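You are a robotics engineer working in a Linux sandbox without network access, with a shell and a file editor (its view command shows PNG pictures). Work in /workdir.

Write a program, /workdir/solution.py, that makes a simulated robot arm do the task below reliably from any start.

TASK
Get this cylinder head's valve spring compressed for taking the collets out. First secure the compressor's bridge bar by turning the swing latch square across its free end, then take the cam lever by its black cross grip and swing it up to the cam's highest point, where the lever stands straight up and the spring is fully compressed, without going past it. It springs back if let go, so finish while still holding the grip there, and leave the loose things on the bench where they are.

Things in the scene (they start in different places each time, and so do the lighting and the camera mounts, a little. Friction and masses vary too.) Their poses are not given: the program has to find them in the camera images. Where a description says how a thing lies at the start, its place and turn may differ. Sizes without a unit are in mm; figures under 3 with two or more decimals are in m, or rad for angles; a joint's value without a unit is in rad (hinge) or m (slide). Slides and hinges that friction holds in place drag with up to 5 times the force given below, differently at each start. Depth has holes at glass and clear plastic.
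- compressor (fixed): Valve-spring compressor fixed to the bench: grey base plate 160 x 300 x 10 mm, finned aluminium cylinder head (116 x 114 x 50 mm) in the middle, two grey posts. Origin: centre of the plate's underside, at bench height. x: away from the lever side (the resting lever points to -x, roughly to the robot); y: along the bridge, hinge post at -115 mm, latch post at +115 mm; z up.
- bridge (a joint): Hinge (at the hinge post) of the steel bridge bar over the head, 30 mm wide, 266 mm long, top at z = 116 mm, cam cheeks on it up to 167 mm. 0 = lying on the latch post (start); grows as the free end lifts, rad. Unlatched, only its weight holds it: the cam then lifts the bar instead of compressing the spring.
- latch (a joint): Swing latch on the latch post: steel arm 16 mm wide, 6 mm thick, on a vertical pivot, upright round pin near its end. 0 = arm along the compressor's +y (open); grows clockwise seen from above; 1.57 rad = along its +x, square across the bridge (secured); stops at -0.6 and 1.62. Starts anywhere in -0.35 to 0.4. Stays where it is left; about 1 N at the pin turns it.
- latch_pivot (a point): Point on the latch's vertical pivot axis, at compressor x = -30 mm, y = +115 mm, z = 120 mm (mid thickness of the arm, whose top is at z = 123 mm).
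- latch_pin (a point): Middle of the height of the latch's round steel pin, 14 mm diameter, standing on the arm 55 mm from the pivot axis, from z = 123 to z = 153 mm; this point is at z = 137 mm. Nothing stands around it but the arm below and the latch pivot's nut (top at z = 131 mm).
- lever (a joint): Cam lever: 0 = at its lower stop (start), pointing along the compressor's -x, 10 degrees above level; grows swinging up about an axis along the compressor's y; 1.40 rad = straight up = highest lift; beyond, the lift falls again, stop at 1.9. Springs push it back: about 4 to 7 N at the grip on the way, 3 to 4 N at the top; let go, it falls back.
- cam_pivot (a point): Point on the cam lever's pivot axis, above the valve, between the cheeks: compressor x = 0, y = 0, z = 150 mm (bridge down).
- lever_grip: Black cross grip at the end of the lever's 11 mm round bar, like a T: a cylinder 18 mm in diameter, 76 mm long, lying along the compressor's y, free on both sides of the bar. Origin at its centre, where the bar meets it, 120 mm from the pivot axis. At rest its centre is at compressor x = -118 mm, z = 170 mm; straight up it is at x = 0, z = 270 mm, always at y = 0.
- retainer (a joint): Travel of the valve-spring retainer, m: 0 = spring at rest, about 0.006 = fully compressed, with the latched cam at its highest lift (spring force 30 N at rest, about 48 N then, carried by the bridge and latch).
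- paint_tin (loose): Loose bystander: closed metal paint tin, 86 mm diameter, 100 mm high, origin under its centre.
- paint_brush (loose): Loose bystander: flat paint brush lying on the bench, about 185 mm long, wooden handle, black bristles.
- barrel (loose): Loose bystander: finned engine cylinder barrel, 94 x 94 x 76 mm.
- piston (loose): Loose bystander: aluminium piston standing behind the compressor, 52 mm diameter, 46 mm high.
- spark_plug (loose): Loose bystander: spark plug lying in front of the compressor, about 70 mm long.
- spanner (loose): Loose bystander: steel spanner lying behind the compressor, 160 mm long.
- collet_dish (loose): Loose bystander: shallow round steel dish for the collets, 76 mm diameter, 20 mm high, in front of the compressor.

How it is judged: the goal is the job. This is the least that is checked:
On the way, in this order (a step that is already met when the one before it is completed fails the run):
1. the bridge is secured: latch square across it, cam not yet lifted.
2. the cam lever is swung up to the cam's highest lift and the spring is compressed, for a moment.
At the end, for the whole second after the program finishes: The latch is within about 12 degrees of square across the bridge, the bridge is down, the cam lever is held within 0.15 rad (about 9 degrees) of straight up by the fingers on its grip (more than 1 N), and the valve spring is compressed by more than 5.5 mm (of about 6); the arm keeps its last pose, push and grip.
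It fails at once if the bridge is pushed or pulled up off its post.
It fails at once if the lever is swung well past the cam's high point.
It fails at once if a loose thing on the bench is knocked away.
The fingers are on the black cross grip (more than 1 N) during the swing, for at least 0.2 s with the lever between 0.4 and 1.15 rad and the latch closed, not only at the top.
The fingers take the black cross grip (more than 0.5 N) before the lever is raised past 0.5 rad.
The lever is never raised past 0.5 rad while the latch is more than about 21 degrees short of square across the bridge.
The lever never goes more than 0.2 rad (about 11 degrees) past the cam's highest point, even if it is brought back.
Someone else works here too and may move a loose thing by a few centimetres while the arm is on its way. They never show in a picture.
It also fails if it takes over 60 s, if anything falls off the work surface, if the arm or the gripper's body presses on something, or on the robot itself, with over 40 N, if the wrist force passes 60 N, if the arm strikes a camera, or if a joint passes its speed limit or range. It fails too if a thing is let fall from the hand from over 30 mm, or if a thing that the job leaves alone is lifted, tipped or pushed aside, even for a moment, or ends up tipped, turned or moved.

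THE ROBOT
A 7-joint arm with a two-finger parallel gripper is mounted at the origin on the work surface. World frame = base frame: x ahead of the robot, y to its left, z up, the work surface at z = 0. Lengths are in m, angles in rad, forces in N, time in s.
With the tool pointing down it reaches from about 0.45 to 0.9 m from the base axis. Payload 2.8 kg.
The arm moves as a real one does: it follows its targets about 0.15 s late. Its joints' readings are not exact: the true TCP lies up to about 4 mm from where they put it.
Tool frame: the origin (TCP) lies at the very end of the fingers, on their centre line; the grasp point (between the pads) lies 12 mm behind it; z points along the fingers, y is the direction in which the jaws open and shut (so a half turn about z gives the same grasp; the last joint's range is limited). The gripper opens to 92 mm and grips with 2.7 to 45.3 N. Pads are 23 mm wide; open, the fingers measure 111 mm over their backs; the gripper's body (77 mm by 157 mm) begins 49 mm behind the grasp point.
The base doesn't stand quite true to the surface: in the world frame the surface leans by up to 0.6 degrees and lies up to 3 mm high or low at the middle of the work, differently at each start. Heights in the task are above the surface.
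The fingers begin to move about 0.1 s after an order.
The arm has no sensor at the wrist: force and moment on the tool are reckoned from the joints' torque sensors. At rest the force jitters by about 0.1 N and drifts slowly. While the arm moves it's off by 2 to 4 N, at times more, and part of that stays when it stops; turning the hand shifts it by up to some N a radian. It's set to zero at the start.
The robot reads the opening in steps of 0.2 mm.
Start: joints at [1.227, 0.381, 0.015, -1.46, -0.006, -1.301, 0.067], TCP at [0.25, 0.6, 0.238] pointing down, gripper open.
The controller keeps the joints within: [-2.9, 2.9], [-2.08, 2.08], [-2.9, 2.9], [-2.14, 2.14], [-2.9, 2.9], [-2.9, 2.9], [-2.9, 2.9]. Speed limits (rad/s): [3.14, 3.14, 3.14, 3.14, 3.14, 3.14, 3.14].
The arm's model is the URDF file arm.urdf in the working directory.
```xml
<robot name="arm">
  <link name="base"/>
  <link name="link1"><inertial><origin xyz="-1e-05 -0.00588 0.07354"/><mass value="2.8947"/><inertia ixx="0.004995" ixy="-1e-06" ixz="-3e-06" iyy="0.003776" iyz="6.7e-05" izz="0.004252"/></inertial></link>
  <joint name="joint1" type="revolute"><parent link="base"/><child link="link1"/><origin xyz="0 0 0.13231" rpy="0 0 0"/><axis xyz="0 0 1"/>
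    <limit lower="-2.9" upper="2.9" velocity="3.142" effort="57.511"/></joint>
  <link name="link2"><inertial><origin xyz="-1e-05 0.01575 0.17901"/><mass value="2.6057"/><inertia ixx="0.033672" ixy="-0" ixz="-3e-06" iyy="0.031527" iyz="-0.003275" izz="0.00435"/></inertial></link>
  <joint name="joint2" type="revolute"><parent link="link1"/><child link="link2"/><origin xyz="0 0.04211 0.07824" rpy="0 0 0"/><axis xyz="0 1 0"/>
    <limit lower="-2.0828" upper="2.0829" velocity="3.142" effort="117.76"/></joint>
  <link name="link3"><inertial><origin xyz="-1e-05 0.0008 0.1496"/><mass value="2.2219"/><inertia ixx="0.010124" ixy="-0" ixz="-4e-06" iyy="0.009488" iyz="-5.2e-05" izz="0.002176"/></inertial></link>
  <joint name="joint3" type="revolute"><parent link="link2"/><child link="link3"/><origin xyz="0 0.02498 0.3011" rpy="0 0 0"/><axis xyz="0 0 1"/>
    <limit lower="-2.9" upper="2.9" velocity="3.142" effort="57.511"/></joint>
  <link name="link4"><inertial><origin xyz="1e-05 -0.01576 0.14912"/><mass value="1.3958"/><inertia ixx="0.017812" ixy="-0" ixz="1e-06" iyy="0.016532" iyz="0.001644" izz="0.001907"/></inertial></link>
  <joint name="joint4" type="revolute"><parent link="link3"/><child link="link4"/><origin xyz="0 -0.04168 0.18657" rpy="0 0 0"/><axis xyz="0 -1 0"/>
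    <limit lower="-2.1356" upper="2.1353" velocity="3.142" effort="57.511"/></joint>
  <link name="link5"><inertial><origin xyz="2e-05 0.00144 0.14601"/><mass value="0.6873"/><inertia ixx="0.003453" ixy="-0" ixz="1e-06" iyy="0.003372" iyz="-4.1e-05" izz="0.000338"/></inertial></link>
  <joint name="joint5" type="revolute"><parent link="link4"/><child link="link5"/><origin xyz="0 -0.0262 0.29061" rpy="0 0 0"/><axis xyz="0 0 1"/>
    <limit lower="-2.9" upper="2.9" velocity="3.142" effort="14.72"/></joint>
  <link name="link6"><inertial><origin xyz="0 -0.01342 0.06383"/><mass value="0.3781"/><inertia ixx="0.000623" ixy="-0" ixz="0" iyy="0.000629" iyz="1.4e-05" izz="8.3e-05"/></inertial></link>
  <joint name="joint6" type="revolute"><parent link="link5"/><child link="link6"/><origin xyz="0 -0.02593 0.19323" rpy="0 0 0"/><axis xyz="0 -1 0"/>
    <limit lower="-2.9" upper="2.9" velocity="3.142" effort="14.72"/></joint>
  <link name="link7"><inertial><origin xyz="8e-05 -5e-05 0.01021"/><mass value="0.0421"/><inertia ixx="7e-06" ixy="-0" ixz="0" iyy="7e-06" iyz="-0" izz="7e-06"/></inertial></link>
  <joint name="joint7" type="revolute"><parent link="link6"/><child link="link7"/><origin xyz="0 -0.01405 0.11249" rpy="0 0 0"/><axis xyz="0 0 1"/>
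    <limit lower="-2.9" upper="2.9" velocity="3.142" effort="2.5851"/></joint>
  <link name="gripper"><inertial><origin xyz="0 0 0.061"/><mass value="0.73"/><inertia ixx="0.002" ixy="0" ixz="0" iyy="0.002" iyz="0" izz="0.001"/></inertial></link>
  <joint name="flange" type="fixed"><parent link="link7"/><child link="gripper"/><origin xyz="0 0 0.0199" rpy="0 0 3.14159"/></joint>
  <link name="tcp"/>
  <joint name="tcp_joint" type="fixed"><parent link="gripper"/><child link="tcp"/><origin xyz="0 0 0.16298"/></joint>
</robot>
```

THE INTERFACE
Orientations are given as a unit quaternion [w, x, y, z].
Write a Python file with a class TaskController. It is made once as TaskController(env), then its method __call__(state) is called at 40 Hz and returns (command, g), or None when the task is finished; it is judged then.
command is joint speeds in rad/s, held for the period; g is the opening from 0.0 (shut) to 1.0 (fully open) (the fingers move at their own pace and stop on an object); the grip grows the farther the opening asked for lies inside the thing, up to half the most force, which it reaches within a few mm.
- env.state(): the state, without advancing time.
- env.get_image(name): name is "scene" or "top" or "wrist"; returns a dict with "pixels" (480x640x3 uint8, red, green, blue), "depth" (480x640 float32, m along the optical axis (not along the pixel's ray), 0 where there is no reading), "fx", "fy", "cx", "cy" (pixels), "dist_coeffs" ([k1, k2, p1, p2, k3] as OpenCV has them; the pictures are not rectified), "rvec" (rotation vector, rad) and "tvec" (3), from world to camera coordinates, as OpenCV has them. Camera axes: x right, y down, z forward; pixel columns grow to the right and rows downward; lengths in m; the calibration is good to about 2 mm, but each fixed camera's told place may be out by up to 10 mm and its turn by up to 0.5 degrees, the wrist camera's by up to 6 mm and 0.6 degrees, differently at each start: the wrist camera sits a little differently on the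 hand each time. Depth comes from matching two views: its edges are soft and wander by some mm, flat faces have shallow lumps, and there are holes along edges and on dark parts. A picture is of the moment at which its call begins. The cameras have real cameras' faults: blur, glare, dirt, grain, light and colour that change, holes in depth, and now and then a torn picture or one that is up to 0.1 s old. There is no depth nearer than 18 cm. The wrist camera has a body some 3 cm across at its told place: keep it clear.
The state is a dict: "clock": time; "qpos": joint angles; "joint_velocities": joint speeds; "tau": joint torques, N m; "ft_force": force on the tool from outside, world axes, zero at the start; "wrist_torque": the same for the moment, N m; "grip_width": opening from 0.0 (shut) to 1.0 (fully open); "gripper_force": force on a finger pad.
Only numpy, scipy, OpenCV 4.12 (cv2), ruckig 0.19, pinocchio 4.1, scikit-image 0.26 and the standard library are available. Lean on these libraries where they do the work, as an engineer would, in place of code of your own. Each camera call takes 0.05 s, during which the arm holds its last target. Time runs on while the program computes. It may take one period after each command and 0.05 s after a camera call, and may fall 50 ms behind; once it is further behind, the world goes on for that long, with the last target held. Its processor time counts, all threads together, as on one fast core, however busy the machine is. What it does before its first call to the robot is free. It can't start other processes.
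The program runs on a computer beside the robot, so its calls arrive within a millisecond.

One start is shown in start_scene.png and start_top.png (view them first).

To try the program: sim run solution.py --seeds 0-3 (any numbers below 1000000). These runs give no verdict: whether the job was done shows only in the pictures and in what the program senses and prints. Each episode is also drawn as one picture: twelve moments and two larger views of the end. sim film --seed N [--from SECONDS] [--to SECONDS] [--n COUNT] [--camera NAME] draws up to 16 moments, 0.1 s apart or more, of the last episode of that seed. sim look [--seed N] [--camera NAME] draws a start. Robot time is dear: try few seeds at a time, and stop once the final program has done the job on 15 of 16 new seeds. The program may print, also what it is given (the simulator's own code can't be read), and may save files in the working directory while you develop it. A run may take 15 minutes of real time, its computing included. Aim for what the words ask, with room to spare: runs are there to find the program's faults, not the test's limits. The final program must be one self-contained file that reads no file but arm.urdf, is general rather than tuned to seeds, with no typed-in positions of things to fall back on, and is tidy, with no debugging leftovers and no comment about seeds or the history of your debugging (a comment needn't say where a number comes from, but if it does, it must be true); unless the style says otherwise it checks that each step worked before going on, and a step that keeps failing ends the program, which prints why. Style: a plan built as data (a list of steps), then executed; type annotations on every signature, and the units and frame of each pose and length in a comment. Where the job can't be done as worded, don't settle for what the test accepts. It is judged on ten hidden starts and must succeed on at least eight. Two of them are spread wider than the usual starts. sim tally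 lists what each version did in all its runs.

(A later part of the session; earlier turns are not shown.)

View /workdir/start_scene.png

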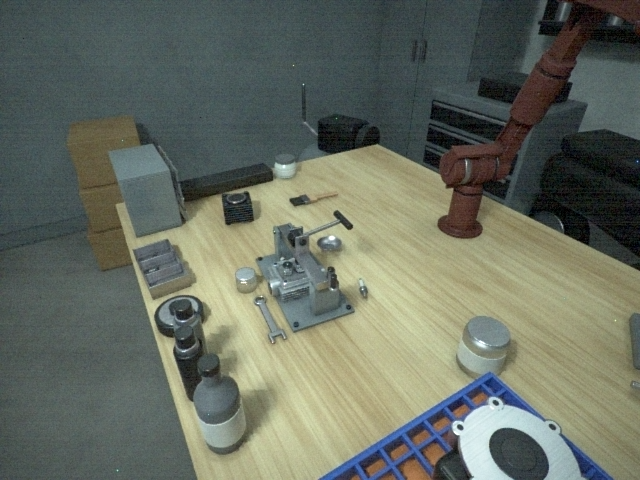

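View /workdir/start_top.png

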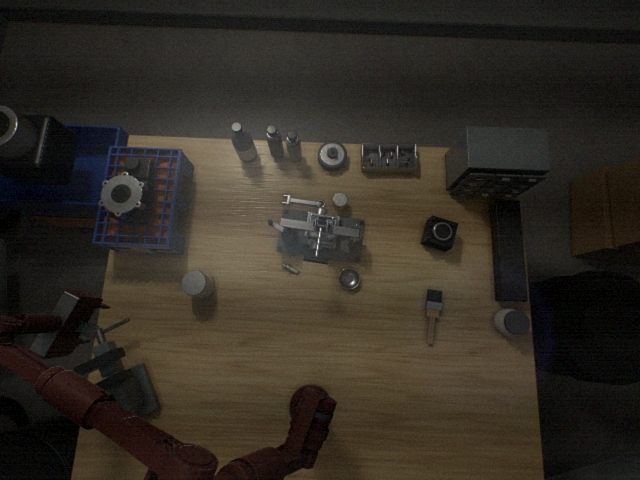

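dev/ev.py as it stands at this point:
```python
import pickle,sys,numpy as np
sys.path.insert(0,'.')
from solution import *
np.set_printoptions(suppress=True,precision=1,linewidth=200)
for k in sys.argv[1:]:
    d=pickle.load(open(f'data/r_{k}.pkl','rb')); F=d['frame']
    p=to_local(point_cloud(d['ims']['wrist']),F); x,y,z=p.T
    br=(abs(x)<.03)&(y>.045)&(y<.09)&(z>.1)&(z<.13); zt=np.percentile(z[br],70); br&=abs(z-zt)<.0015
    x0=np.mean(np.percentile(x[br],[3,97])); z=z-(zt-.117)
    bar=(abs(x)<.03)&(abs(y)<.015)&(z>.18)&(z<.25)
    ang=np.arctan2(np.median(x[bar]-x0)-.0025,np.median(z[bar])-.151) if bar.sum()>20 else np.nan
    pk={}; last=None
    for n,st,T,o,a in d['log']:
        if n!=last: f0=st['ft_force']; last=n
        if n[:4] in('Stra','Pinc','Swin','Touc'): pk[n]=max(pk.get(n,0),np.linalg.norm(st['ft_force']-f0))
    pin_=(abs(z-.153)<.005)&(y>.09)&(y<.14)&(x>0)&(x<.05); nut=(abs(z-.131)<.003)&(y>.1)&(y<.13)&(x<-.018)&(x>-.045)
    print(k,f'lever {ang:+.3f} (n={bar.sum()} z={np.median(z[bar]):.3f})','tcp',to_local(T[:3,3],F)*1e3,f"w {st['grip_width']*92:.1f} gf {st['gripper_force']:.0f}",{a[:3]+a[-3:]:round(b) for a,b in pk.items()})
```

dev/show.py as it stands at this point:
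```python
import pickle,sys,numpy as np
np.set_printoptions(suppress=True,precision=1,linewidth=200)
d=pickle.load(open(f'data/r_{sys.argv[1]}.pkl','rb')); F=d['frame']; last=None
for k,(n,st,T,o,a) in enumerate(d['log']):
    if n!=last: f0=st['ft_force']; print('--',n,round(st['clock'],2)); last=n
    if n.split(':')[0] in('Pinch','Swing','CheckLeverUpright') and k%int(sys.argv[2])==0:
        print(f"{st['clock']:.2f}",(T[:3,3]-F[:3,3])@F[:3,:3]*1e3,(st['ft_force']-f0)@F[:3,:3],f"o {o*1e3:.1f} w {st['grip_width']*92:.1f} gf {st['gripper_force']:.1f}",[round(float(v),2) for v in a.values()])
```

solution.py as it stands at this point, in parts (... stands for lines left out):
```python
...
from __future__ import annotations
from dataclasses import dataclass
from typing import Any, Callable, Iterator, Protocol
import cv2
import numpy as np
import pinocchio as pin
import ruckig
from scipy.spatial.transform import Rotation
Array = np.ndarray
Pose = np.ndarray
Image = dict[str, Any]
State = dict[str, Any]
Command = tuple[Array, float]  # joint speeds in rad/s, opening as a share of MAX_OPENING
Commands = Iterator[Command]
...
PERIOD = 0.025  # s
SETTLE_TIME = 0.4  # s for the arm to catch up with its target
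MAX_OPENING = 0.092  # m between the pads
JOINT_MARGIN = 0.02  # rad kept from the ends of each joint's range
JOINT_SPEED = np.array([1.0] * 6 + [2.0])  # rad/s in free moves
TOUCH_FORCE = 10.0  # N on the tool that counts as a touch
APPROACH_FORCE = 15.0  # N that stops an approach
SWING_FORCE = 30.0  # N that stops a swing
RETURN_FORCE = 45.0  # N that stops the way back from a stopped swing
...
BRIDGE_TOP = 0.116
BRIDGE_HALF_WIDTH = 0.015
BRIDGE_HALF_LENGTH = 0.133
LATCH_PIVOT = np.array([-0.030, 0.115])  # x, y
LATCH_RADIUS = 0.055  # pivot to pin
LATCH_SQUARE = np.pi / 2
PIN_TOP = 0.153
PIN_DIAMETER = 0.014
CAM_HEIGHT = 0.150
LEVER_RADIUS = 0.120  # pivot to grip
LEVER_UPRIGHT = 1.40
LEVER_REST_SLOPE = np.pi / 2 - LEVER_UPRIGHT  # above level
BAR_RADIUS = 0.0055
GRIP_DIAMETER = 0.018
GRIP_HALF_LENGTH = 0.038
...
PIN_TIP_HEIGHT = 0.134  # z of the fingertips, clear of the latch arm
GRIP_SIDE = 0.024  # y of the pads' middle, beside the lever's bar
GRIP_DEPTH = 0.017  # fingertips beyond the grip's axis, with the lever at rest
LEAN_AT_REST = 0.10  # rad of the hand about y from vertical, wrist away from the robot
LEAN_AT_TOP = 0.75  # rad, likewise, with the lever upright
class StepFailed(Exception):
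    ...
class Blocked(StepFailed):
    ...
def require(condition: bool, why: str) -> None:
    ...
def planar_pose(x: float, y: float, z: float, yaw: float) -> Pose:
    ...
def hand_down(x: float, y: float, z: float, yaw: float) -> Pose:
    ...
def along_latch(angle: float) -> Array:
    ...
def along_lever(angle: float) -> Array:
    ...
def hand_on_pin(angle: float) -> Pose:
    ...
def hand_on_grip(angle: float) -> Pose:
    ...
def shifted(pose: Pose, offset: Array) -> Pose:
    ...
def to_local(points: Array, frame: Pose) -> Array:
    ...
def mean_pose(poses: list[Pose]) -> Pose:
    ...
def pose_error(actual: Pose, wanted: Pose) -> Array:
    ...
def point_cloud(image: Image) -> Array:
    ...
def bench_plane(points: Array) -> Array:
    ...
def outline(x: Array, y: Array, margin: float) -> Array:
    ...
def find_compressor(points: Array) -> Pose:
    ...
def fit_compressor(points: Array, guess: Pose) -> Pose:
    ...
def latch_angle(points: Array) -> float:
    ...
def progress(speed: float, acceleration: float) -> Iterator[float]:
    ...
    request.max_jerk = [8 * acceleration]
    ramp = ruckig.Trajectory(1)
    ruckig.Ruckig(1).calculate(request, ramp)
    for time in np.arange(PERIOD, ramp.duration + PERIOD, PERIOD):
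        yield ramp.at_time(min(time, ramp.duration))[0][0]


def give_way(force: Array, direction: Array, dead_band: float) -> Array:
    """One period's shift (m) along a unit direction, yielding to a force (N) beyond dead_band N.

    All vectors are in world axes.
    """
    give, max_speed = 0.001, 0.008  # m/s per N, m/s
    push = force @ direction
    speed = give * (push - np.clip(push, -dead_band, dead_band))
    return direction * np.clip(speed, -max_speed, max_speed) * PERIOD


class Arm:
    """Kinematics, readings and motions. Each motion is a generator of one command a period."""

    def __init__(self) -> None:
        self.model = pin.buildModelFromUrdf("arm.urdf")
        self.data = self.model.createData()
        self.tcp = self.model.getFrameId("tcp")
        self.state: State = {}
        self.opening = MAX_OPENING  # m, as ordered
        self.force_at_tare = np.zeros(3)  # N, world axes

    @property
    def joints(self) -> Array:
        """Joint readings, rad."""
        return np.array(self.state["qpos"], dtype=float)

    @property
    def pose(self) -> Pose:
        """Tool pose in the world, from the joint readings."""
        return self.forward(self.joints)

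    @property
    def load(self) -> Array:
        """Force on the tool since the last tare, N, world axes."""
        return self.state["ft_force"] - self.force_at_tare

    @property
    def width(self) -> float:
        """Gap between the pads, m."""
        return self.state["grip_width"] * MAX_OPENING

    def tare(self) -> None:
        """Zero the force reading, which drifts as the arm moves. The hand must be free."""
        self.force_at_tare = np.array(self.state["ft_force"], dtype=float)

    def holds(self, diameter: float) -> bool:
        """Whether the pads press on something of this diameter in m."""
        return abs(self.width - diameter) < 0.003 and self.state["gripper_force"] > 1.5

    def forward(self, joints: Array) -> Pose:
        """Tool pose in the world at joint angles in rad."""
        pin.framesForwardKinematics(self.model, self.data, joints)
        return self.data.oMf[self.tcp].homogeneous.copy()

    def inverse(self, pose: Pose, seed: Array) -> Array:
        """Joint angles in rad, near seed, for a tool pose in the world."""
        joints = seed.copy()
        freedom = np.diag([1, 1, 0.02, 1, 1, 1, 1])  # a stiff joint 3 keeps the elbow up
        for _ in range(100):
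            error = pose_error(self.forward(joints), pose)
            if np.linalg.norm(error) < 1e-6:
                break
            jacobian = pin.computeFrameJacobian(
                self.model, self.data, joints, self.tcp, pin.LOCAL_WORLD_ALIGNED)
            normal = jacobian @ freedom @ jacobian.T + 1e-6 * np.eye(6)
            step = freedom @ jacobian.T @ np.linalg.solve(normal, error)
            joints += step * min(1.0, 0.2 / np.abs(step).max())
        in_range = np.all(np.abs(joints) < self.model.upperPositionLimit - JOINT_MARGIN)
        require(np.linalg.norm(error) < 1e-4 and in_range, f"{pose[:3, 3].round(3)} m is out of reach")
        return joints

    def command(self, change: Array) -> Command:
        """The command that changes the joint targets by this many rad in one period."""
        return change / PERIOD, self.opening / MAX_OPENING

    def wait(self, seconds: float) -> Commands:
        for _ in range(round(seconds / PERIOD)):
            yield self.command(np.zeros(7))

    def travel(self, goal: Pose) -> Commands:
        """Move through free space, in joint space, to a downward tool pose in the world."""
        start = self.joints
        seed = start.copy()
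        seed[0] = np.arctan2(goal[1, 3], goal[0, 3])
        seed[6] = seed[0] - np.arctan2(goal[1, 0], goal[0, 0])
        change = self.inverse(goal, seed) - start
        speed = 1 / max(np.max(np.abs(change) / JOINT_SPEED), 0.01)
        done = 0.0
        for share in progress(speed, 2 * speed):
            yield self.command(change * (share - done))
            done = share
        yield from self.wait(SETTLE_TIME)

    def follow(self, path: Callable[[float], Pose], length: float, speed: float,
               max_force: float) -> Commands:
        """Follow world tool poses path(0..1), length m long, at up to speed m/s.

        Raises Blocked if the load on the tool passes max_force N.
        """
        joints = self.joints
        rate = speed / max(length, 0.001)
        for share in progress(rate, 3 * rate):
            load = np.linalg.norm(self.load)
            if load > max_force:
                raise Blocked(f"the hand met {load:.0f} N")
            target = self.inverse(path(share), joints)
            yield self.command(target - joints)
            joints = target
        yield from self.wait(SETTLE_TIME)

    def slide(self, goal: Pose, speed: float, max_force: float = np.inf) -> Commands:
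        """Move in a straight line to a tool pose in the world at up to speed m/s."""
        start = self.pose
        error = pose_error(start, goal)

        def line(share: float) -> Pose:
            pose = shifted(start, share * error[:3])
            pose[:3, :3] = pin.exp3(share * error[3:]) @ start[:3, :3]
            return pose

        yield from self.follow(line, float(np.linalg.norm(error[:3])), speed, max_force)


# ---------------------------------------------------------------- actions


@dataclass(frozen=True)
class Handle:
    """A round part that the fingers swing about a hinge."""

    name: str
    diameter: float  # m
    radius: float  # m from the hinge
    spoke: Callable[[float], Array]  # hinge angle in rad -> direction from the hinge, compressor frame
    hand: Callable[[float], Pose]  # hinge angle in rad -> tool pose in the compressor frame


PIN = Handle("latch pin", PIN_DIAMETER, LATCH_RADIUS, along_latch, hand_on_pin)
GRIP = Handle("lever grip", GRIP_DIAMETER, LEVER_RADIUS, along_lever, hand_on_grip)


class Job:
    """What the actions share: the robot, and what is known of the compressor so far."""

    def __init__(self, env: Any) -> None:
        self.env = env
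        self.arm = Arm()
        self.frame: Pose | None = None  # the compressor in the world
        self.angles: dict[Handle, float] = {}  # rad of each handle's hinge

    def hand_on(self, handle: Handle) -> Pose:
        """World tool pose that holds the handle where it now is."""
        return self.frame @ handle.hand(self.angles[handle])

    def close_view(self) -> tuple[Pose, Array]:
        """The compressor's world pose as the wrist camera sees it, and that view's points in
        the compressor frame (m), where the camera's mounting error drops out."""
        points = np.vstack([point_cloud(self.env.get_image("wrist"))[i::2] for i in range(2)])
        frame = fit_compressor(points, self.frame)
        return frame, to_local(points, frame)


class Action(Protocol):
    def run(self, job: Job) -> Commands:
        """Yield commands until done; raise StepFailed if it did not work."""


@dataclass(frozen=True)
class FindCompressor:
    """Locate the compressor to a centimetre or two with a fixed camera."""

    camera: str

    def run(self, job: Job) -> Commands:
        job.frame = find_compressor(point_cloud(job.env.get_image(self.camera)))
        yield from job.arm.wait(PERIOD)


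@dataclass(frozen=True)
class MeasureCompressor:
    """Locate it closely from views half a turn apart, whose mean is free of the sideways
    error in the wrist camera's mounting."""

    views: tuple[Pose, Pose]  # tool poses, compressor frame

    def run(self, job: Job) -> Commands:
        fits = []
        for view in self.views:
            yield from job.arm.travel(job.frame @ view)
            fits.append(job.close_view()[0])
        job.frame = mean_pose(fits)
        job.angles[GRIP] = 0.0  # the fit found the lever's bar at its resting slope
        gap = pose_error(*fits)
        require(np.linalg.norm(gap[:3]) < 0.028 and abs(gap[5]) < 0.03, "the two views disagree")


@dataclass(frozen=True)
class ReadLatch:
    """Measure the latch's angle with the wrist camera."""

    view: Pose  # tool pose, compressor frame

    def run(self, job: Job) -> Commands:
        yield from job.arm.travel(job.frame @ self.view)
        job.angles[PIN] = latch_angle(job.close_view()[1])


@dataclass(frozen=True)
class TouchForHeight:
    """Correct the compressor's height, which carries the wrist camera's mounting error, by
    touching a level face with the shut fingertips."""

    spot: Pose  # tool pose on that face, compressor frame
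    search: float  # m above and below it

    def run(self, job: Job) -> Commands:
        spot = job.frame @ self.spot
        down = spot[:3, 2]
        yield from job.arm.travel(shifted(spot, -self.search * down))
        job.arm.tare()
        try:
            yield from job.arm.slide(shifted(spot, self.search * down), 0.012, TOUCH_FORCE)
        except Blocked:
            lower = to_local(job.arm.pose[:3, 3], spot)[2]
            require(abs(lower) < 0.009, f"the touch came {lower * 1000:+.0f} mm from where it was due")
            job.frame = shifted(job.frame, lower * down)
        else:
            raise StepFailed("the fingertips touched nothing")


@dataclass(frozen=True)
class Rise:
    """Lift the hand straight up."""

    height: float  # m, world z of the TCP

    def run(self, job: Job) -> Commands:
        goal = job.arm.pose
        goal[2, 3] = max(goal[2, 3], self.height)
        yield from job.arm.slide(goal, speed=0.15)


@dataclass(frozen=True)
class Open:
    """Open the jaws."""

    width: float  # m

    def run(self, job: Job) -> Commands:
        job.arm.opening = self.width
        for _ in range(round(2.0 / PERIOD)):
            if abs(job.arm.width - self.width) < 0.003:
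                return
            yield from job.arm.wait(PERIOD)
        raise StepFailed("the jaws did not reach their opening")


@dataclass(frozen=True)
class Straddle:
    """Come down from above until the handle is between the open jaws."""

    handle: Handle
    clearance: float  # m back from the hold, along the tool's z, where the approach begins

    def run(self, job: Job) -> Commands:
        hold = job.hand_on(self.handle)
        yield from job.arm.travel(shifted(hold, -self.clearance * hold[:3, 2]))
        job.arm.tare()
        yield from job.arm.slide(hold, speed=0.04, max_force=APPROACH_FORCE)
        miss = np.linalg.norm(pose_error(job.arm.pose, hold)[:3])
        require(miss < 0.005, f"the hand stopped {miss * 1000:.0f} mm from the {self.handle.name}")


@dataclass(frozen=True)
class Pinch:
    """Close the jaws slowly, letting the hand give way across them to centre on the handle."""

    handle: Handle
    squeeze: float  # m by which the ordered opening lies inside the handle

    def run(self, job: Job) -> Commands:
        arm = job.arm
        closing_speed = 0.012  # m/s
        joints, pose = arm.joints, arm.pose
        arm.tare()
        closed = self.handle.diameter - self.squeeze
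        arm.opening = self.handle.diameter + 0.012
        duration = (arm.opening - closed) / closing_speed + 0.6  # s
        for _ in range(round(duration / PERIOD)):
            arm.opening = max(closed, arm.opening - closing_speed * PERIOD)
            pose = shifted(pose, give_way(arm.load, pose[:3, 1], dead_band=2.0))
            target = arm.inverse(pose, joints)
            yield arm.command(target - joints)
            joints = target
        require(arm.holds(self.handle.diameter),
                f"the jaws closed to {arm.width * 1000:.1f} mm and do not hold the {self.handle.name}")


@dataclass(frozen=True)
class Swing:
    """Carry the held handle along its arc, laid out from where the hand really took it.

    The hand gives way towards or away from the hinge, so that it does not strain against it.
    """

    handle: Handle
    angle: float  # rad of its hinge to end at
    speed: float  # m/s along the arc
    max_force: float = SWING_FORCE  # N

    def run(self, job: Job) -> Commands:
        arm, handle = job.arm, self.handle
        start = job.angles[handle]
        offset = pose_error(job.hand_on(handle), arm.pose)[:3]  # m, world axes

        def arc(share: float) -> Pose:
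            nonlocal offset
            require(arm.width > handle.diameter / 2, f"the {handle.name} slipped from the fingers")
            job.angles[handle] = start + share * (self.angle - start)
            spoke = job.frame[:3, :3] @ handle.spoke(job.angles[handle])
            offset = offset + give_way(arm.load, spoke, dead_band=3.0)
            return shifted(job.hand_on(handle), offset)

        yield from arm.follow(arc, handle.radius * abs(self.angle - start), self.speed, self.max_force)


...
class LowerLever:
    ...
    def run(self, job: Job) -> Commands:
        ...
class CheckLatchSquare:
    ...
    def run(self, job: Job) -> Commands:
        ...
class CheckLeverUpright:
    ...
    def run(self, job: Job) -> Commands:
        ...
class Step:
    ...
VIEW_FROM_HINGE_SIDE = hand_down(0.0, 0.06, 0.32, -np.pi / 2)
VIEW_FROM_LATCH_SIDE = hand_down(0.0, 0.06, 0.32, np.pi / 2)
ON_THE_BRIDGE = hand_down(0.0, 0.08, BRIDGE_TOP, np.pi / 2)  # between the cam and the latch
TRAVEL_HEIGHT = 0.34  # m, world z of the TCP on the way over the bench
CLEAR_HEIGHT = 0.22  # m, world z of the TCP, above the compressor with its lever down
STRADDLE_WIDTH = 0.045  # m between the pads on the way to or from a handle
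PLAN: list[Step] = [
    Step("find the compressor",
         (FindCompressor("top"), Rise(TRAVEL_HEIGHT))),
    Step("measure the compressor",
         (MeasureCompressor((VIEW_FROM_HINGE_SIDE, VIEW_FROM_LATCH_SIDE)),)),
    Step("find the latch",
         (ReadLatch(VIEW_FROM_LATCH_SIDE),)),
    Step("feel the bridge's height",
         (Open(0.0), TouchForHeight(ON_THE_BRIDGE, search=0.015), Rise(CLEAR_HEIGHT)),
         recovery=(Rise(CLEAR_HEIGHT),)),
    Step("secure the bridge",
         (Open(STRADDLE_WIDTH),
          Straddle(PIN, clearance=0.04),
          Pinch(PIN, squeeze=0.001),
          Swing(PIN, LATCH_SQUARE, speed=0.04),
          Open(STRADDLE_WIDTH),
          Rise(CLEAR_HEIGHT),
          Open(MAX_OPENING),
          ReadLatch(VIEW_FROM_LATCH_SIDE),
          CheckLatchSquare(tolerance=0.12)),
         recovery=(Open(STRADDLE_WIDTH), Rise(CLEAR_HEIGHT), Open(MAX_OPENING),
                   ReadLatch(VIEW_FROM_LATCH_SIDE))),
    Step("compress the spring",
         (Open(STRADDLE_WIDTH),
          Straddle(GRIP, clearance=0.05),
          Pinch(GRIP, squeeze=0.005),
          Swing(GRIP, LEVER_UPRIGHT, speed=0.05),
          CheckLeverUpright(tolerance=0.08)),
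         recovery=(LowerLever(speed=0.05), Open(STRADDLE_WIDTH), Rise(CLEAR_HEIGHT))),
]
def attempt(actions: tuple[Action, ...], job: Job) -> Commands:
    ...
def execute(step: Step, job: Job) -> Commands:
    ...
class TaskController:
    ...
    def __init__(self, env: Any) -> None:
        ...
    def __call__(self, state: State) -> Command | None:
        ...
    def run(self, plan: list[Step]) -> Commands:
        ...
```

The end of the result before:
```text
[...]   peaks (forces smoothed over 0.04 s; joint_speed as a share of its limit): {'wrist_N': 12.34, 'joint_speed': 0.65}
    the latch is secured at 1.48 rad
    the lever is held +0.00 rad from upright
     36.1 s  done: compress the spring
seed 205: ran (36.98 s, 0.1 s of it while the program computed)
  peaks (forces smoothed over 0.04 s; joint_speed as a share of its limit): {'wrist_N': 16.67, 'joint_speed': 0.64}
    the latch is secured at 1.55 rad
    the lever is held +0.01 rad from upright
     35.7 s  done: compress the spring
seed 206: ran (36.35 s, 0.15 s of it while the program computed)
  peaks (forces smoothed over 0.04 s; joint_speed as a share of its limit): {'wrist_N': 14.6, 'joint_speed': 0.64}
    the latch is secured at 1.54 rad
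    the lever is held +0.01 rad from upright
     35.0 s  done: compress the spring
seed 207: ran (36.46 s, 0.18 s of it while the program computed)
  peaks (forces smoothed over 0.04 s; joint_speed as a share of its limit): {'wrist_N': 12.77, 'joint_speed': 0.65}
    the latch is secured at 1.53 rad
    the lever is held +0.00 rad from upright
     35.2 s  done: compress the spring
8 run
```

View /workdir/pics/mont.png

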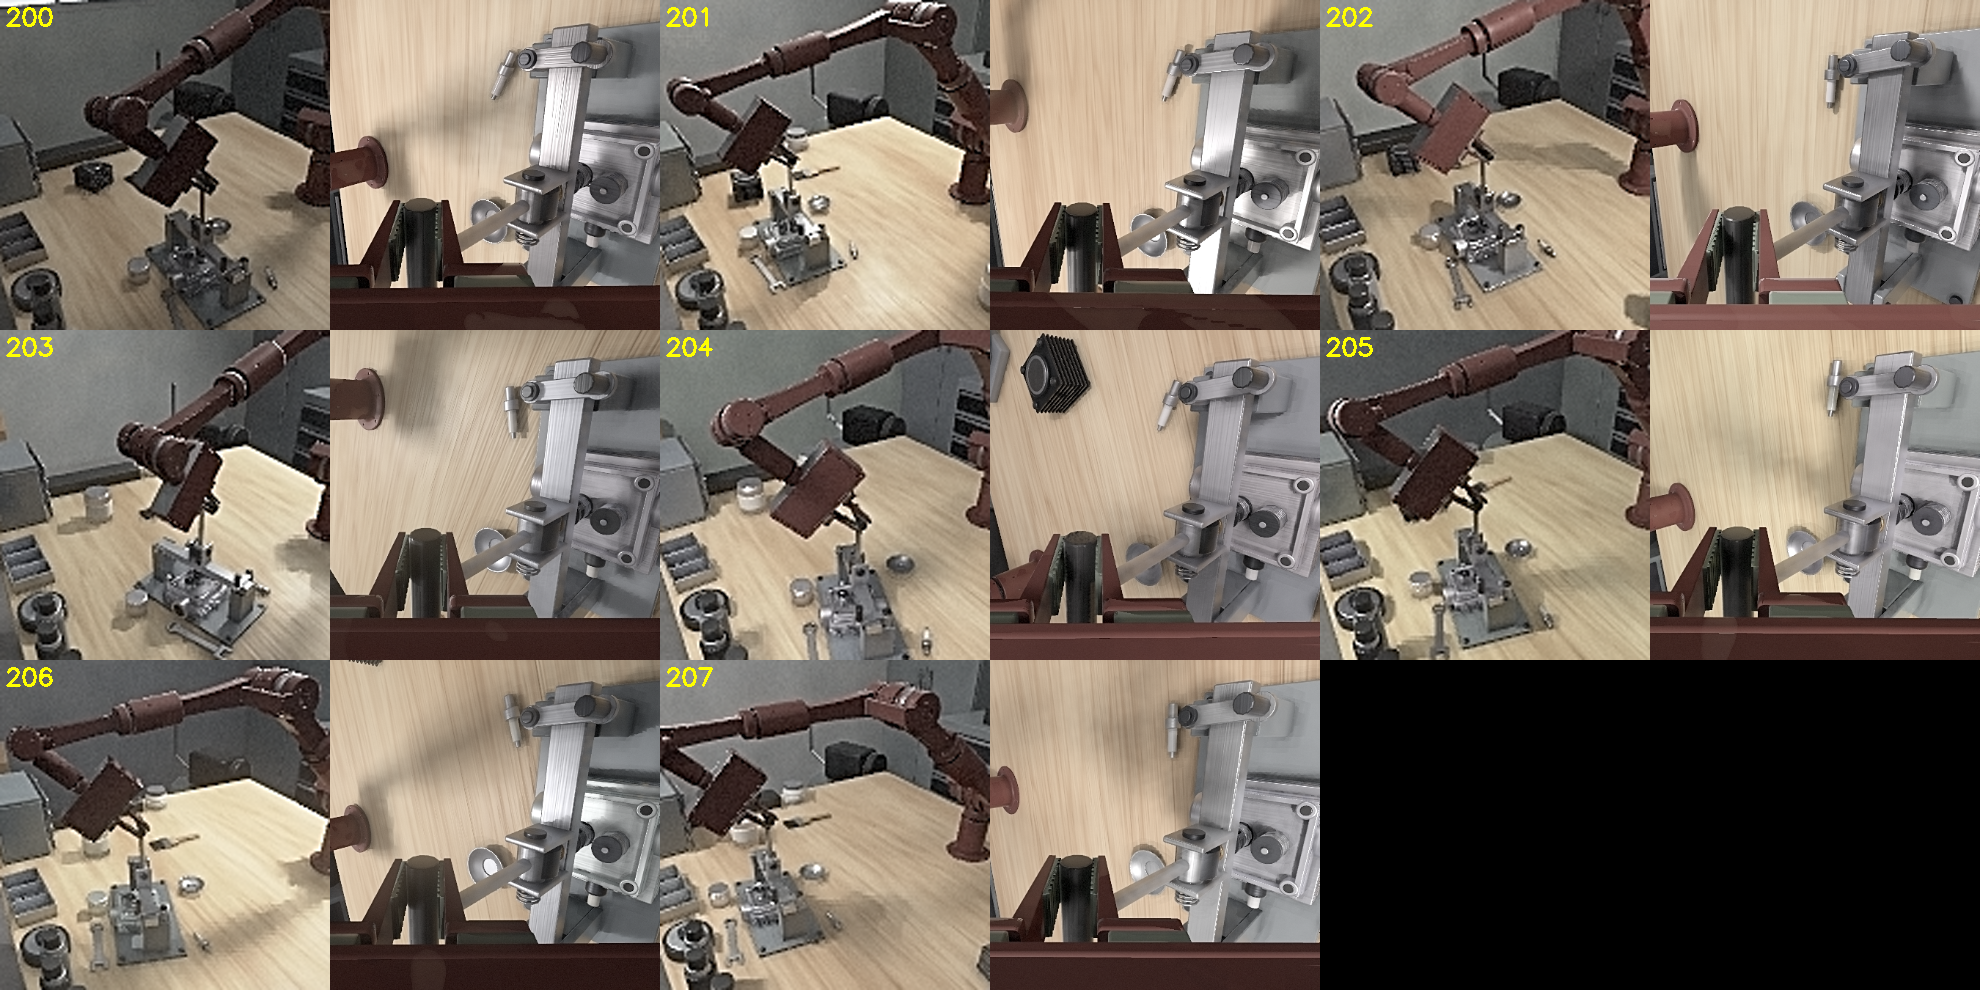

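```bash
cd /workdir; python - <<'E'
s=open('solution.py').read()
def rep(a,b):
    global s
    assert s.count(a)==1,a
    s=s.replace(a,b)
a=s.index("def give_way"); b=s.index("class Arm:")
s=s[:a]+'''def give_way(push: float, dead_band: float) -> float:
    """One period's shift in m along a push in N, yielding to its part beyond dead_band N."""
    give, max_speed = 0.001, 0.008  # m/s per N, m/s
    speed = give * (push - np.clip(push, -dead_band, dead_band))
    return float(np.clip(speed, -max_speed, max_speed)) * PERIOD


'''+s[b:]
rep('''            pose = shifted(pose, give_way(arm.load, pose[:3, 1], dead_band=2.0))
''','''            pose = shifted(pose, across * give_way(arm.load @ across, dead_band=2.0))
''')
rep('''        joints, pose = arm.joints, arm.pose
''','''        joints, pose = arm.joints, arm.pose
        across = pose[:3, 1]  # the jaws' direction, world axes
''')
rep('''[:3]  # m, world axes

        def arc(share: float) -> Pose:
            nonlocal offset
''','''[:3]  # m, world axes
        outward = 0.0  # m given way, away from the hinge

        def arc(share: float) -> Pose:
            nonlocal outward
''')
rep('''            offset = offset + give_way(arm.load, spoke, dead_band=3.0)
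            return shifted(job.hand_on(handle), offset)''','''            outward += give_way(arm.load @ spoke, dead_band=3.0)
            return shifted(job.hand_on(handle), offset + outward * spoke)''')
open('solution.py','w').write(s)
E
cat solution.py dev/tail.py > dev/dbg.py; sim run dev/dbg.py --seeds 202-203 | tee out.txt | grep -v done;  K=$(grep saved out.txt | awk '{print $2}'); python dev/ev.py $K; for k in $K; do python dev/show.py $k 10 | sed -n '/Swing:latch/,/Rise/p'; done
```

```text
seed 202: ran (36.97 s, 0.19 s of it while the program computed)
  peaks (forces smoothed over 0.04 s; joint_speed as a share of its limit): {'wrist_N': 13.42, 'joint_speed': 0.64}
  printed:
       frame [567.6   7.4  -4.7] -0.018
       latch -0.094
       frame [567.6   7.4  -1.4] -0.018
       latch 1.454
    the latch is secured at 1.45 rad
    the lever is held -0.01 rad from upright
    saved 0c3e
seed 203: ran (49.82 s, 0.19 s of it while the program computed)
  peaks (forces smoothed over 0.04 s; joint_speed as a share of its limit): {'wrist_N': 15.1, 'joint_speed': 0.65}
  printed:
       frame [532.1  77.1  -4.6] 0.361
       latch -0.075
       frame [532.1  77.1   1.9] 0.361
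       latch 1.399
    secure the bridge: attempt 1 failed: the latch stands at 1.40 rad
       latch 1.393
       latch 1.532
    the latch is secured at 1.53 rad
    the lever is held -0.00 rad from upright
    saved 97f7
seed 202 drawn, picture: /workdir/pics/film_33_202.png
seed 203 drawn, picture: /workdir/pics/film_33_203.png
2 run
0c3e lever -0.028 (n=1769 z=0.211) tcp [ -8.7  22.1 263.7] w 17.8 gf 23 {'Tought': 10, 'Strpin': 5, 'Pinpin': 7, 'Swipin': 15, 'Strrip': 3, 'Pinrip': 2, 'Swirip': 14}
97f7 lever -0.019 (n=1785 z=0.212) tcp [ -7.5  20.9 263.8] w 17.8 gf 23 {'Tought': 10, 'Strpin': 5, 'Pinpin': 2, 'Swipin': 8, 'Strrip': 5, 'Pinrip': 7, 'Swirip': 13}
-- Swing:latch pin 17.84
18.04 [-36.6 173.1 133.9] [-0.8  0.2  0.5] o 13.0 w 13.7 gf 22.6 [0.0, -0.06]
18.29 [-32.7 173.4 133.9] [-2.1 -0.3 -1. ] o 13.0 w 13.7 gf 22.6 [0.0, 0.08]
18.54 [-23.4 172.9 133.7] [-1.4  0.4 -0.2] o 13.0 w 13.7 gf 22.6 [0.0, 0.27]
18.79 [-14.6 170.9 133.7] [ 0.1 -0.  -3.2] o 13.0 w 13.7 gf 22.7 [0.0, 0.45]
19.04 [ -5.7 167.3 133.7] [ 0.6  3.7 -3.2] o 13.0 w 13.7 gf 22.6 [0.0, 0.63]
19.29 [  2.7 162.2 133.6] [ 0.7  3.9 -2.8] o 13.0 w 13.7 gf 22.6 [0.0, 0.81]
19.54 [ 10.  155.9 133.5] [ 0.9  4.1 -4.8] o 13.0 w 13.7 gf 22.7 [0.0, 0.99]
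19.79 [ 15.8 148.8 133.5] [ 2.6  4.4 -4.2] o 13.0 w 13.7 gf 22.7 [0.0, 1.18]
20.04 [ 20.6 140.5 133.4] [ 2.1  4.9 -5. ] o 13.0 w 13.7 gf 22.7 [0.0, 1.36]
20.29 [ 23.9 131.6 133.4] [ 5.5  5.4 -8.3] o 13.0 w 13.7 gf 22.7 [0.0, 1.52]
20.54 [ 25.3 124.8 133.4] [ 8.   7.4 -7.4] o 13.0 w 13.7 gf 22.7 [0.0, 1.57]
20.79 [ 25.5 123.1 133.4] [ 7.7  8.2 -8.1] o 13.0 w 13.7 gf 22.7 [0.0, 1.57]
-- Jaws 20.99
-- Rise 21.29
-- Swing:latch pin 17.32
17.54 [-35.7 173.5 134. ] [-2.9 -0.1  5.6] o 13.0 w 13.7 gf 22.7 [0.0, -0.04]
17.79 [-30.9 173.8 133.9] [-4.9 -2.5  4.6] o 13.0 w 13.7 gf 22.6 [0.0, 0.12]
18.04 [-21.1 173.  133.8] [-4.3  0.7  4.2] o 13.0 w 13.7 gf 22.6 [0.0, 0.3]
18.29 [-11.9 170.6 133.7] [-3.8  1.6  3.7] o 13.0 w 13.7 gf 22.6 [0.0, 0.49]
18.54 [ -3.7 167.1 133.6] [-2.8  0.9  3.1] o 13.0 w 13.7 gf 22.7 [0.0, 0.67]
18.79 [  4.2 162.1 133.5] [-4.1  1.5  4.1] o 13.0 w 13.7 gf 22.7 [0.0, 0.85]
19.04 [ 11.3 155.9 133.4] [-4.2  3.3  2. ] o 13.0 w 13.7 gf 22.7 [0.0, 1.03]
19.29 [ 17.2 148.6 133.3] [-3.6  3.5  2.3] o 13.0 w 13.7 gf 22.7 [0.0, 1.21]
19.54 [ 21.9 140.5 133.3] [-1.6  3.1  2.3] o 13.0 w 13.7 gf 22.7 [0.0, 1.39]
19.79 [ 25.1 131.9 133.3] [1.7 6.3 0.6] o 13.0 w 13.7 gf 22.7 [0.0, 1.54]
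20.04 [ 26.4 126.3 133.3] [ 2.9  6.7 -1.6] o 13.0 w 13.7 gf 22.7 [0.0, 1.57]
20.29 [ 26.5 125.4 133.3] [ 3.2  7.  -1.5] o 13.0 w 13.7 gf 22.7 [0.0, 1.57]
-- Jaws 20.44
-- Rise 20.74
-- Swing:latch pin 32.72
32.74 [ 24.4 125.4 133.6] [-0.   0.1  0. ] o 13.0 w 13.7 gf 22.7 [0.0, 1.39]
32.99 [ 24.4 125.4 133.4] [-0.5 -0.2  4.6] o 13.0 w 13.7 gf 22.7 [0.0, 1.46]
33.24 [ 25.  121.3 133.4] [-0.3  0.6  2.5] o 13.0 w 13.7 gf 22.7 [0.0, 1.56]
33.49 [ 25.2 117.6 133.4] [-0.3 -0.4  3.4] o 13.0 w 13.7 gf 22.7 [0.0, 1.57]
33.74 [ 25.2 117.1 133.4] [ 1.2 -0.7  2. ] o 13.0 w 13.7 gf 22.7 [0.0, 1.57]
-- Jaws 33.84
-- Rise 34.14
```

```bash
cd /workdir; python - <<'E'
import pickle,numpy as np
from solution import *
np.set_printoptions(suppress=True,precision=1,linewidth=200)
for key in('97f7','0c3e','1b37'):
  d=pickle.load(open(f'data/r_{key}.pkl','rb')); a=Arm(); F=d['frame']; q=None; H=[]
  for k,(n,st,T,o,an) in enumerate(d['log']):
    if q is None and n=='Swing:latch pin': q=st['qpos'].copy(); k0=k; t0=st['tau']
    if q is None: continue
    H.append(q.copy())
    if (k-k0)%14==0: print(n[:8],round(st['clock'],2),'res',(st['qpos']-H[max(0,len(H)-7)])*1e3,'dq',(q-H[0])*1e3,'tau',st['tau']-t0,'cmd',to_local(a.forward(q)[:3,3],F)*1e3,to_local(T[:3,3],F)*1e3)
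    q+=st['cmd']*.025
    if k-k0>190: break
  print()
E
```

```text
Swing:la 17.32 res [0. 0. 0. 0. 0. 0. 0.] dq [0. 0. 0. 0. 0. 0. 0.] tau [0. 0. 0. 0. 0. 0. 0.] cmd [-35.8 173.5 134.2] [-35.8 173.5 134.2]
Swing:la 17.67 res [ 0.9  1.  -1.   0.7  0.8  0.5  9.2] dq [  8.6  -6.8  -0.4  -6.9 -11.9  31.2 104.3] tau [-0.2 -3.8 -0.3 -0.3 -0.8  0.8  0.2] cmd [-30.5 173.4 134.1] [-34.2 173.6 134. ]
Swing:la 18.02 res [ 0.4  1.8 -1.5  1.3  4.8 -0.9  4.1] dq [ 33.3 -11.2  -1.3 -10.4 -64.8  88.8 401.8] tau [-0.5 -3.  -1.1 -0.  -0.9  0.7  0.2] cmd [-16.3 170.9 134. ] [-22.1 173.1 133.8]
Swing:la 18.37 res [ 0.2 -0.7  1.5 -1.6  4.6 -0.4  1.5] dq [  55.    -4.3   -2.5   -2.7 -134.8  120.5  714.2] tau [-0.8  2.8 -2.3  3.2 -0.8  0.3  0.3] cmd [ -3.1 164.9 133.9] [ -9.5 169.8 133.7]
Swing:la 18.72 res [ 1.9 -1.4  2.9 -2.4  5.5 -1.   1.2] dq [  68.6   12.1   -3.8   15.6 -205.2  123.1 1021.5] tau [-1.3  2.3 -3.2  3.4 -0.9  0.4  0.3] cmd [  8.1 155.8 133.9] [  1.9 163.8 133.5]
Swing:la 19.07 res [ 4.  -1.4  3.6 -2.4  7.   0.7  0.8] dq [  71.4   34.8   -5.2   42.2 -261.4  100.6 1310. ] tau [-2.1  1.3 -4.1  3.8 -1.1 -0.3  0.4] cmd [ 16.6 144.3 133.8] [ 12.  155.2 133.4]
Swing:la 19.42 res [ 6.7 -1.2  4.2 -2.2  7.6  4.1  0.2] dq [  62.6   59.8   -6.7   73.3 -295.    61.2 1573.2] tau [-5.   0.  -4.7  3.1 -1.2 -0.5  0.3] cmd [ 21.8 131.1 133.8] [ 19.7 144.7 133.3]
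Swing:la 19.77 res [ 8.  -1.   5.1 -1.9  8.5  9.5 -1.9] dq [  44.6   81.7   -8.1  101.9 -304.6   17.7 1795.2] tau [-6.  -1.  -6.   2.  -1.3 -1.4  0.4] cmd [ 23.5 118.2 133.8] [ 24.9 132.7 133.3]
Swing:la 20.12 res [ 8.8 -0.7  5.7 -1.3  7.7 12.4 -6.4] dq [  39.8   85.9   -8.4  107.6 -304.2    8.5 1838.9] tau [-6.3 -2.4 -6.6  1.6 -1.6 -2.3  0.3] cmd [ 23.6 115.5 133.8] [ 26.5 125.7 133.3]
Jaws 20.47 res [ 8.2 -0.2  5.7 -0.7  7.6 11.5 -1.2] dq [  39.8   85.9   -8.4  107.6 -304.2    8.5 1838.9] tau [-6.7 -2.3 -6.9  1.6 -1.5 -2.3  0.4] cmd [ 23.6 115.5 133.8] [ 26.5 125.4 133.3]
Rise 20.82 res [-0.5 -0.1  0.  -1.2  2.6  2.8  1.4] dq [  39.8   85.7   -8.4  107.8 -304.2    8.  1838.9] tau [-4.2 -3.1 -3.7  2.8 -1.  -0.2  0. ] cmd [ 23.6 115.5 134. ] [ 23.6 115.9 133.2]
Rise 21.17 res [-1.2  0.7 -0.   1.   1.4 -0.6  0.4] dq [  39.7   55.4   -8.4  137.7 -303.6  -52.2 1838.1] tau [ -2.7 -11.4  -3.1   5.8  -1.   -0.4   0.1] cmd [ 23.5 115.2 163.2] [ 23.8 115.1 144.2]
Rise 21.52 res [-1.1 -0.4 -0.1  1.3  0.5  2.5  0.2] dq [  39.5   13.3   -8.3  194.1 -302.8 -150.7 1837. ] tau [-1.9 -8.7 -3.2  5.7 -0.7 -0.4  0.1] cmd [ 23.5 114.8 211. ] [ 24.9 114.5 193.9]
Rise 21.87 res [-0.6  0.5 -0.1 -1.   0.1  5.4  0.2] dq [  39.5    6.6   -8.3  205.3 -302.7 -168.6 1836.8] tau [-1.1 -7.8 -2.6  5.5 -0.3 -0.4  0.1] cmd [ 23.5 114.7 219.7] [ 24.6 114.4 218.8]

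Swing:la 17.84 res [0. 0. 0. 0. 0. 0. 0.] dq [0. 0. 0. 0. 0. 0. 0.] tau [0. 0. 0. 0. 0. 0. 0.] cmd [-36.7 173.1 134. ] [-36.7 173.1 134. ]
Swing:la 18.19 res [-0.  -0.3  0.1 -0.5  0.1  1.8  9.7] dq [  8.9  -4.   -0.6  -4.4 -19.6  27.  103.9] tau [ 0.1  0.4 -0.2 -0.1 -0.8  0.2  0.2] cmd [-31.3 173.2 133.9] [-35.1 173.3 133.9]
Swing:la 18.54 res [-1.1  0.1  1.7 -0.1  0.6 -0.3  0.2] dq [ 31.7  -4.   -2.5  -3.6 -86.8  74.4 407.7] tau [-0.4  0.  -2.1  1.3 -1.   0.4  0.2] cmd [-17.1 171.  133.8] [-23.4 172.9 133.7]
Swing:la 18.89 res [ 0.2 -2.7  2.9 -3.6  1.   1.3 -3.3] dq [  49.7    6.3   -4.6    8.9 -164.    91.9  720.4] tau [-1.3  4.9 -3.4  4.6 -1.1 -0.2  0.4] cmd [ -3.7 165.2 133.7] [-11.  169.6 133.7]
Swing:la 19.24 res [ 0.8 -2.9  3.8 -3.9  2.7  2.3 -3.2] dq [  58.9   24.3   -6.8   31.5 -233.5   79.9 1021.7] tau [-1.4  3.9 -3.8  4.5 -1.4 -0.9  0.3] cmd [  7.7 156.3 133.6] [  1.1 163.3 133.6]
Swing:la 19.59 res [ 1.5 -2.6  4.9 -3.4  3.8  3.5 -4. ] dq [  57.8   46.5   -8.9   60.8 -282.9   45.6 1301. ] tau [-3.4  2.7 -5.4  4.4 -1.8 -1.3  0.4] cmd [ 16.3 145.  133.6] [ 11.3 154.5 133.5]
Swing:la 19.94 res [ 4.1 -2.5  4.8 -3.4  3.8  7.1 -4.7] dq [  46.3   69.1  -10.8   92.1 -307.5   -1.2 1555.3] tau [-5.   2.8 -5.   3.1 -1.5 -1.8  0.4] cmd [ 21.8 131.9 133.5] [ 18.9 143.9 133.4]
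Swing:la 20.29 res [ 4.7 -2.3  5.4 -3.   4.2 11.9 -5.7] dq [  26.7   87.6  -12.5  118.8 -308.8  -48.3 1777.4] tau [-4.8 -0.4 -5.3  3.6 -1.8 -2.5  0.3] cmd [ 23.8 118.6 133.5] [ 23.9 131.6 133.4]
Swing:la 20.64 res [  5.7  -1.9   5.7  -2.4   1.8  14.4 -11.2] dq [  20.5   91.7  -12.9  124.9 -306.1  -59.8 1831.2] tau [-6.  -0.2 -6.7  1.9 -1.1 -3.6  0.2] cmd [ 24.  115.2 133.5] [ 25.5 123.5 133.4]
Jaws 20.99 res [ 5.1 -1.6  5.6 -1.9  2.  13.1 -5.4] dq [  20.5   91.7  -12.9  124.9 -306.1  -59.8 1831.2] tau [-6.  -0.1 -6.6  2.  -1.1 -3.5  0.2] cmd [ 24.  115.2 133.5] [ 25.5 123.  133.4]
Rise 21.34 res [-2.8 -1.3 -0.2 -2.4  0.5  6.1 -2. ] dq [  20.5   91.6  -12.9  125.  -306.1  -60.  1831.2] tau [-3.  -0.5 -3.4  2.4 -1.2 -1.7  0.2] cmd [ 24.  115.2 133.6] [ 24.9 113.8 133.3]
Rise 21.69 res [-2.6 -0.1 -0.2 -1.3  0.3 -0.2 -2.1] dq [  20.5   67.   -12.8  150.1 -305.9 -109.7 1831. ] tau [ -0.2 -10.5  -2.8   6.5  -1.5  -1.6  -0. ] cmd [ 23.9 115.2 159.3] [ 23.6 113.5 141.2]
Rise 22.04 res [-0.3 -2.1 -0.3  0.1 -0.3  1.  -2.8] dq [  20.4   26.1  -12.8  206.8 -305.6 -207.3 1830.8] tau [ 0.2 -8.2 -2.3  6.8 -1.4 -1.5 -0.1] cmd [ 23.7 115.1 209.2] [ 24.3 114.8 190.5]
Rise 22.39 res [ 2.1 -1.  -0.3 -2.8 -0.4  4.9 -2.9] dq [  20.4   17.2  -12.7  222.9 -305.5 -232.3 1830.8] tau [-2.4 -6.6 -2.7  6.  -1.1 -1.7  0. ] cmd [ 23.7 115.1 222. ] [ 23.6 116.1 220.8]

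Swing:la 17.61 res [0. 0. 0. 0. 0. 0. 0.] dq [0. 0. 0. 0. 0. 0. 0.] tau [0. 0. 0. 0. 0. 0. 0.] cmd [-23.6 167.1 133. ] [-23.6 167.1 133. ]
Swing:la 17.96 res [ 1.3 -1.3  0.1 -2.  -1.   0.3  2.7] dq [-4.9  5.  -0.6  7.4  0.8  2.4 81. ] tau [-2.7  6.6 -0.6  3.5  0.2 -0.3  0.2] cmd [-18.6 166.1 133. ] [-23.3 167.  133.1]
Swing:la 18.31 res [ 2.3 -3.5  0.8 -5.  -1.3  3.  -2.5] dq [-19.8  23.1  -2.3  33.7   1.2  -5.8 315. ] tau [-3.1  4.2 -1.6  4.6 -0.1 -1.   0.2] cmd [ -5.7 161.3 133. ] [-13.  164.6 133.1]
Swing:la 18.66 res [ 3.  -3.6  1.4 -5.2 -1.5  3.3 -2.9] dq [-37.6  36.7  -4.2  53.8   1.8 -12.2 549.7] tau [-4.4  4.  -2.8  5.2 -0.3 -0.6 -0. ] cmd [  5.7 153.3 133. ] [ -1.  158.7 133.1]
Swing:la 19.01 res [ 3.5 -3.6  2.  -5.2 -1.4  3.8 -2.7] dq [-57.1  44.9  -6.1  66.    2.5 -16.1 782.7] tau [-5.1  3.8 -3.7  4.  -0.4 -1.3  0. ] cmd [ 14.8 142.7 133. ] [  9.1 149.9 133.1]
Swing:la 19.36 res [ 3.8 -3.6  2.4 -5.1 -1.   4.7 -2.4] dq [ -77.1   47.3   -8.1   69.6    3.3  -17.2 1015. ] tau [-6.3  3.7 -4.8  3.7 -0.9 -1.4 -0.1] cmd [ 20.9 130.2 133. ] [ 16.6 138.8 133.1]
Swing:la 19.71 res [ 4.2 -2.2  2.6 -3.3 -0.6  3.4 -2.6] dq [ -96.2   43.9  -10.1   64.5    4.1  -15.4 1241.5] tau [-7.  -0.5 -5.5  0.8 -1.3 -1.4 -0.2] cmd [ 23.6 116.8 133. ] [ 21.2 126.2 133. ]
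Swing:la 20.06 res [  5.3  -0.1   2.8  -0.4  -0.3   0.8 -12.5] dq [-101.8   41.7  -10.7   61.2    4.3  -14.3 1312. ] tau [-7.3 -2.5 -5.7  0.  -1.4 -0.7 -0.2] cmd [ 23.8 112.6 133. ] [ 22.3 117.8 132.9]
Swing:la 20.41 res [ 4.9 -0.2  2.7 -0.6 -0.4  0.8 -6.1] dq [-101.8   41.7  -10.7   61.2    4.3  -14.3 1312. ] tau [-7.5 -2.3 -5.9 -0.1 -1.5 -0.7 -0.2] cmd [ 23.8 112.6 133. ] [ 22.4 117.1 132.9]
Rise 20.76 res [-2.2  0.1 -0.9 -2.6 -1.5  7.2 -0.8] dq [-101.8   41.7  -10.7   61.2    4.3  -14.3 1312. ] tau [-3.4 -5.  -2.6  1.8 -1.2 -1.2 -0.3] cmd [ 23.8 112.6 133. ] [ 25.3 110.7 131.9]
Rise 21.11 res [-2.9 -2.3 -1.3 -4.5 -1.4  1.  -0.7] dq [-101.9   24.7  -10.7   79.5    4.6  -49.6 1311.6] tau [-1.7 -7.8 -1.8  6.9 -0.5 -1.3 -0.4] cmd [ 23.7 112.5 152. ] [ 23.  109.  137.2]
Rise 21.46 res [ 0.7 -3.1 -1.4 -1.2 -0.8  3.3 -0.8] dq [-101.9  -14.4  -10.6  135.9    5.2 -145.1 1310.7] tau [-1.9 -5.9 -0.3  5.9 -0.5 -1.9 -0.4] cmd [ 23.3 112.1 202.5] [ 24.  111.9 182.7]
Rise 21.81 res [ 2.1 -1.6 -0.4 -3.8 -0.6  6.6 -1. ] dq [-101.9  -25.2  -10.6  156.5    5.3 -176.5 1310.4] tau [-1.7 -4.   0.   5.3 -0.2 -1.8 -0.4] cmd [ 23.2 111.9 218.9] [ 23.1 113.  216.9]
Rise 22.16 res [ 2.1 -1.7 -0.1 -2.6 -0.5  3.7 -1.1] dq [-101.9  -25.2  -10.6  156.5    5.3 -176.5 1310.4] tau [-2.3 -4.9 -0.   5.7 -0.3 -1.8 -0.4] cmd [ 23.2 111.9 218.9] [ 22.8 113.  218.8]
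```

```bash
cd /workdir; python - <<'E'
s=open('solution.py').read()
def rep(a,b):
    global s
    assert s.count(a)==1,a
    s=s.replace(a,b)
rep('''    The hand gives way towards or away from the hinge, so that it does not strain against it.
''','''    The hand gives way towards or away from the hinge, so that it does not strain against it.
    The hinge's drag holds the springy arm back along the arc; a last push makes up that lag.
''')
rep('''            spoke = job.frame[:3, :3] @ handle.spoke(job.angles[handle])
''','''            spoke = job.spoke(handle)
''')
rep('''        yield from arm.follow(arc, length, self.speed, self.max_force)
''','''        yield from arm.follow(arc, length, self.speed, self.max_force)

        lag = pose_error(arm.pose, job.hand_on(handle))[:3] + offset  # m, world axes
        lag -= job.spoke(handle) * (lag @ job.spoke(handle))
        yield from arm.slide(shifted(arm.pose, lag), self.speed, self.max_force)
''')
rep('''    def close_view(''','''    def spoke(self, handle: Handle) -> Array:
        """Unit vector (world axes) from the handle's hinge to where the handle now is."""
        return self.frame[:3, :3] @ handle.spoke(self.angles[handle])

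    def close_view(''')
open('solution.py','w').write(s)
E
cat solution.py dev/tail.py > dev/dbg.py; sim run dev/dbg.py --seeds 202-203 | tee out.txt | grep -v done;  K=$(grep saved out.txt | awk '{print $2}'); python dev/ev.py $K
```

```text
seed 202: ran (38.68 s, 0.07 s of it while the program computed)
  peaks (forces smoothed over 0.04 s; joint_speed as a share of its limit): {'wrist_N': 13.61, 'joint_speed': 0.64}
  printed:
       frame [567.5   7.4  -4.8] -0.017
       latch -0.108
       frame [567.6   7.4  -1.4] -0.017
       latch 1.51
    the latch is secured at 1.51 rad
    the lever is held +0.00 rad from upright
    saved 0d30
seed 203: ran (38.29 s, 0.19 s of it while the program computed)
  peaks (forces smoothed over 0.04 s; joint_speed as a share of its limit): {'wrist_N': 15.1, 'joint_speed': 0.65}
  printed:
       frame [532.1  77.1  -4.6] 0.361
       latch -0.075
       frame [532.1  77.1   1.9] 0.361
       latch 1.492
    the latch is secured at 1.49 rad
    the lever is held +0.00 rad from upright
    saved 6333
seed 202 drawn, picture: /workdir/pics/film_35_202.png
seed 203 drawn, picture: /workdir/pics/film_35_203.png
2 run
0d30 lever -0.018 (n=1784 z=0.211) tcp [ -7.2  22.9 263.9] w 17.8 gf 23 {'Tought': 10, 'Strpin': 5, 'Pinpin': 7, 'Swipin': 16, 'Strrip': 4, 'Pinrip': 4, 'Swirip': 15}
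6333 lever -0.014 (n=1772 z=0.213) tcp [ -7.   20.9 263.7] w 17.8 gf 23 {'Tought': 10, 'Strpin': 5, 'Pinpin': 1, 'Swipin': 17, 'Strrip': 4, 'Pinrip': 7, 'Swirip': 15}
```

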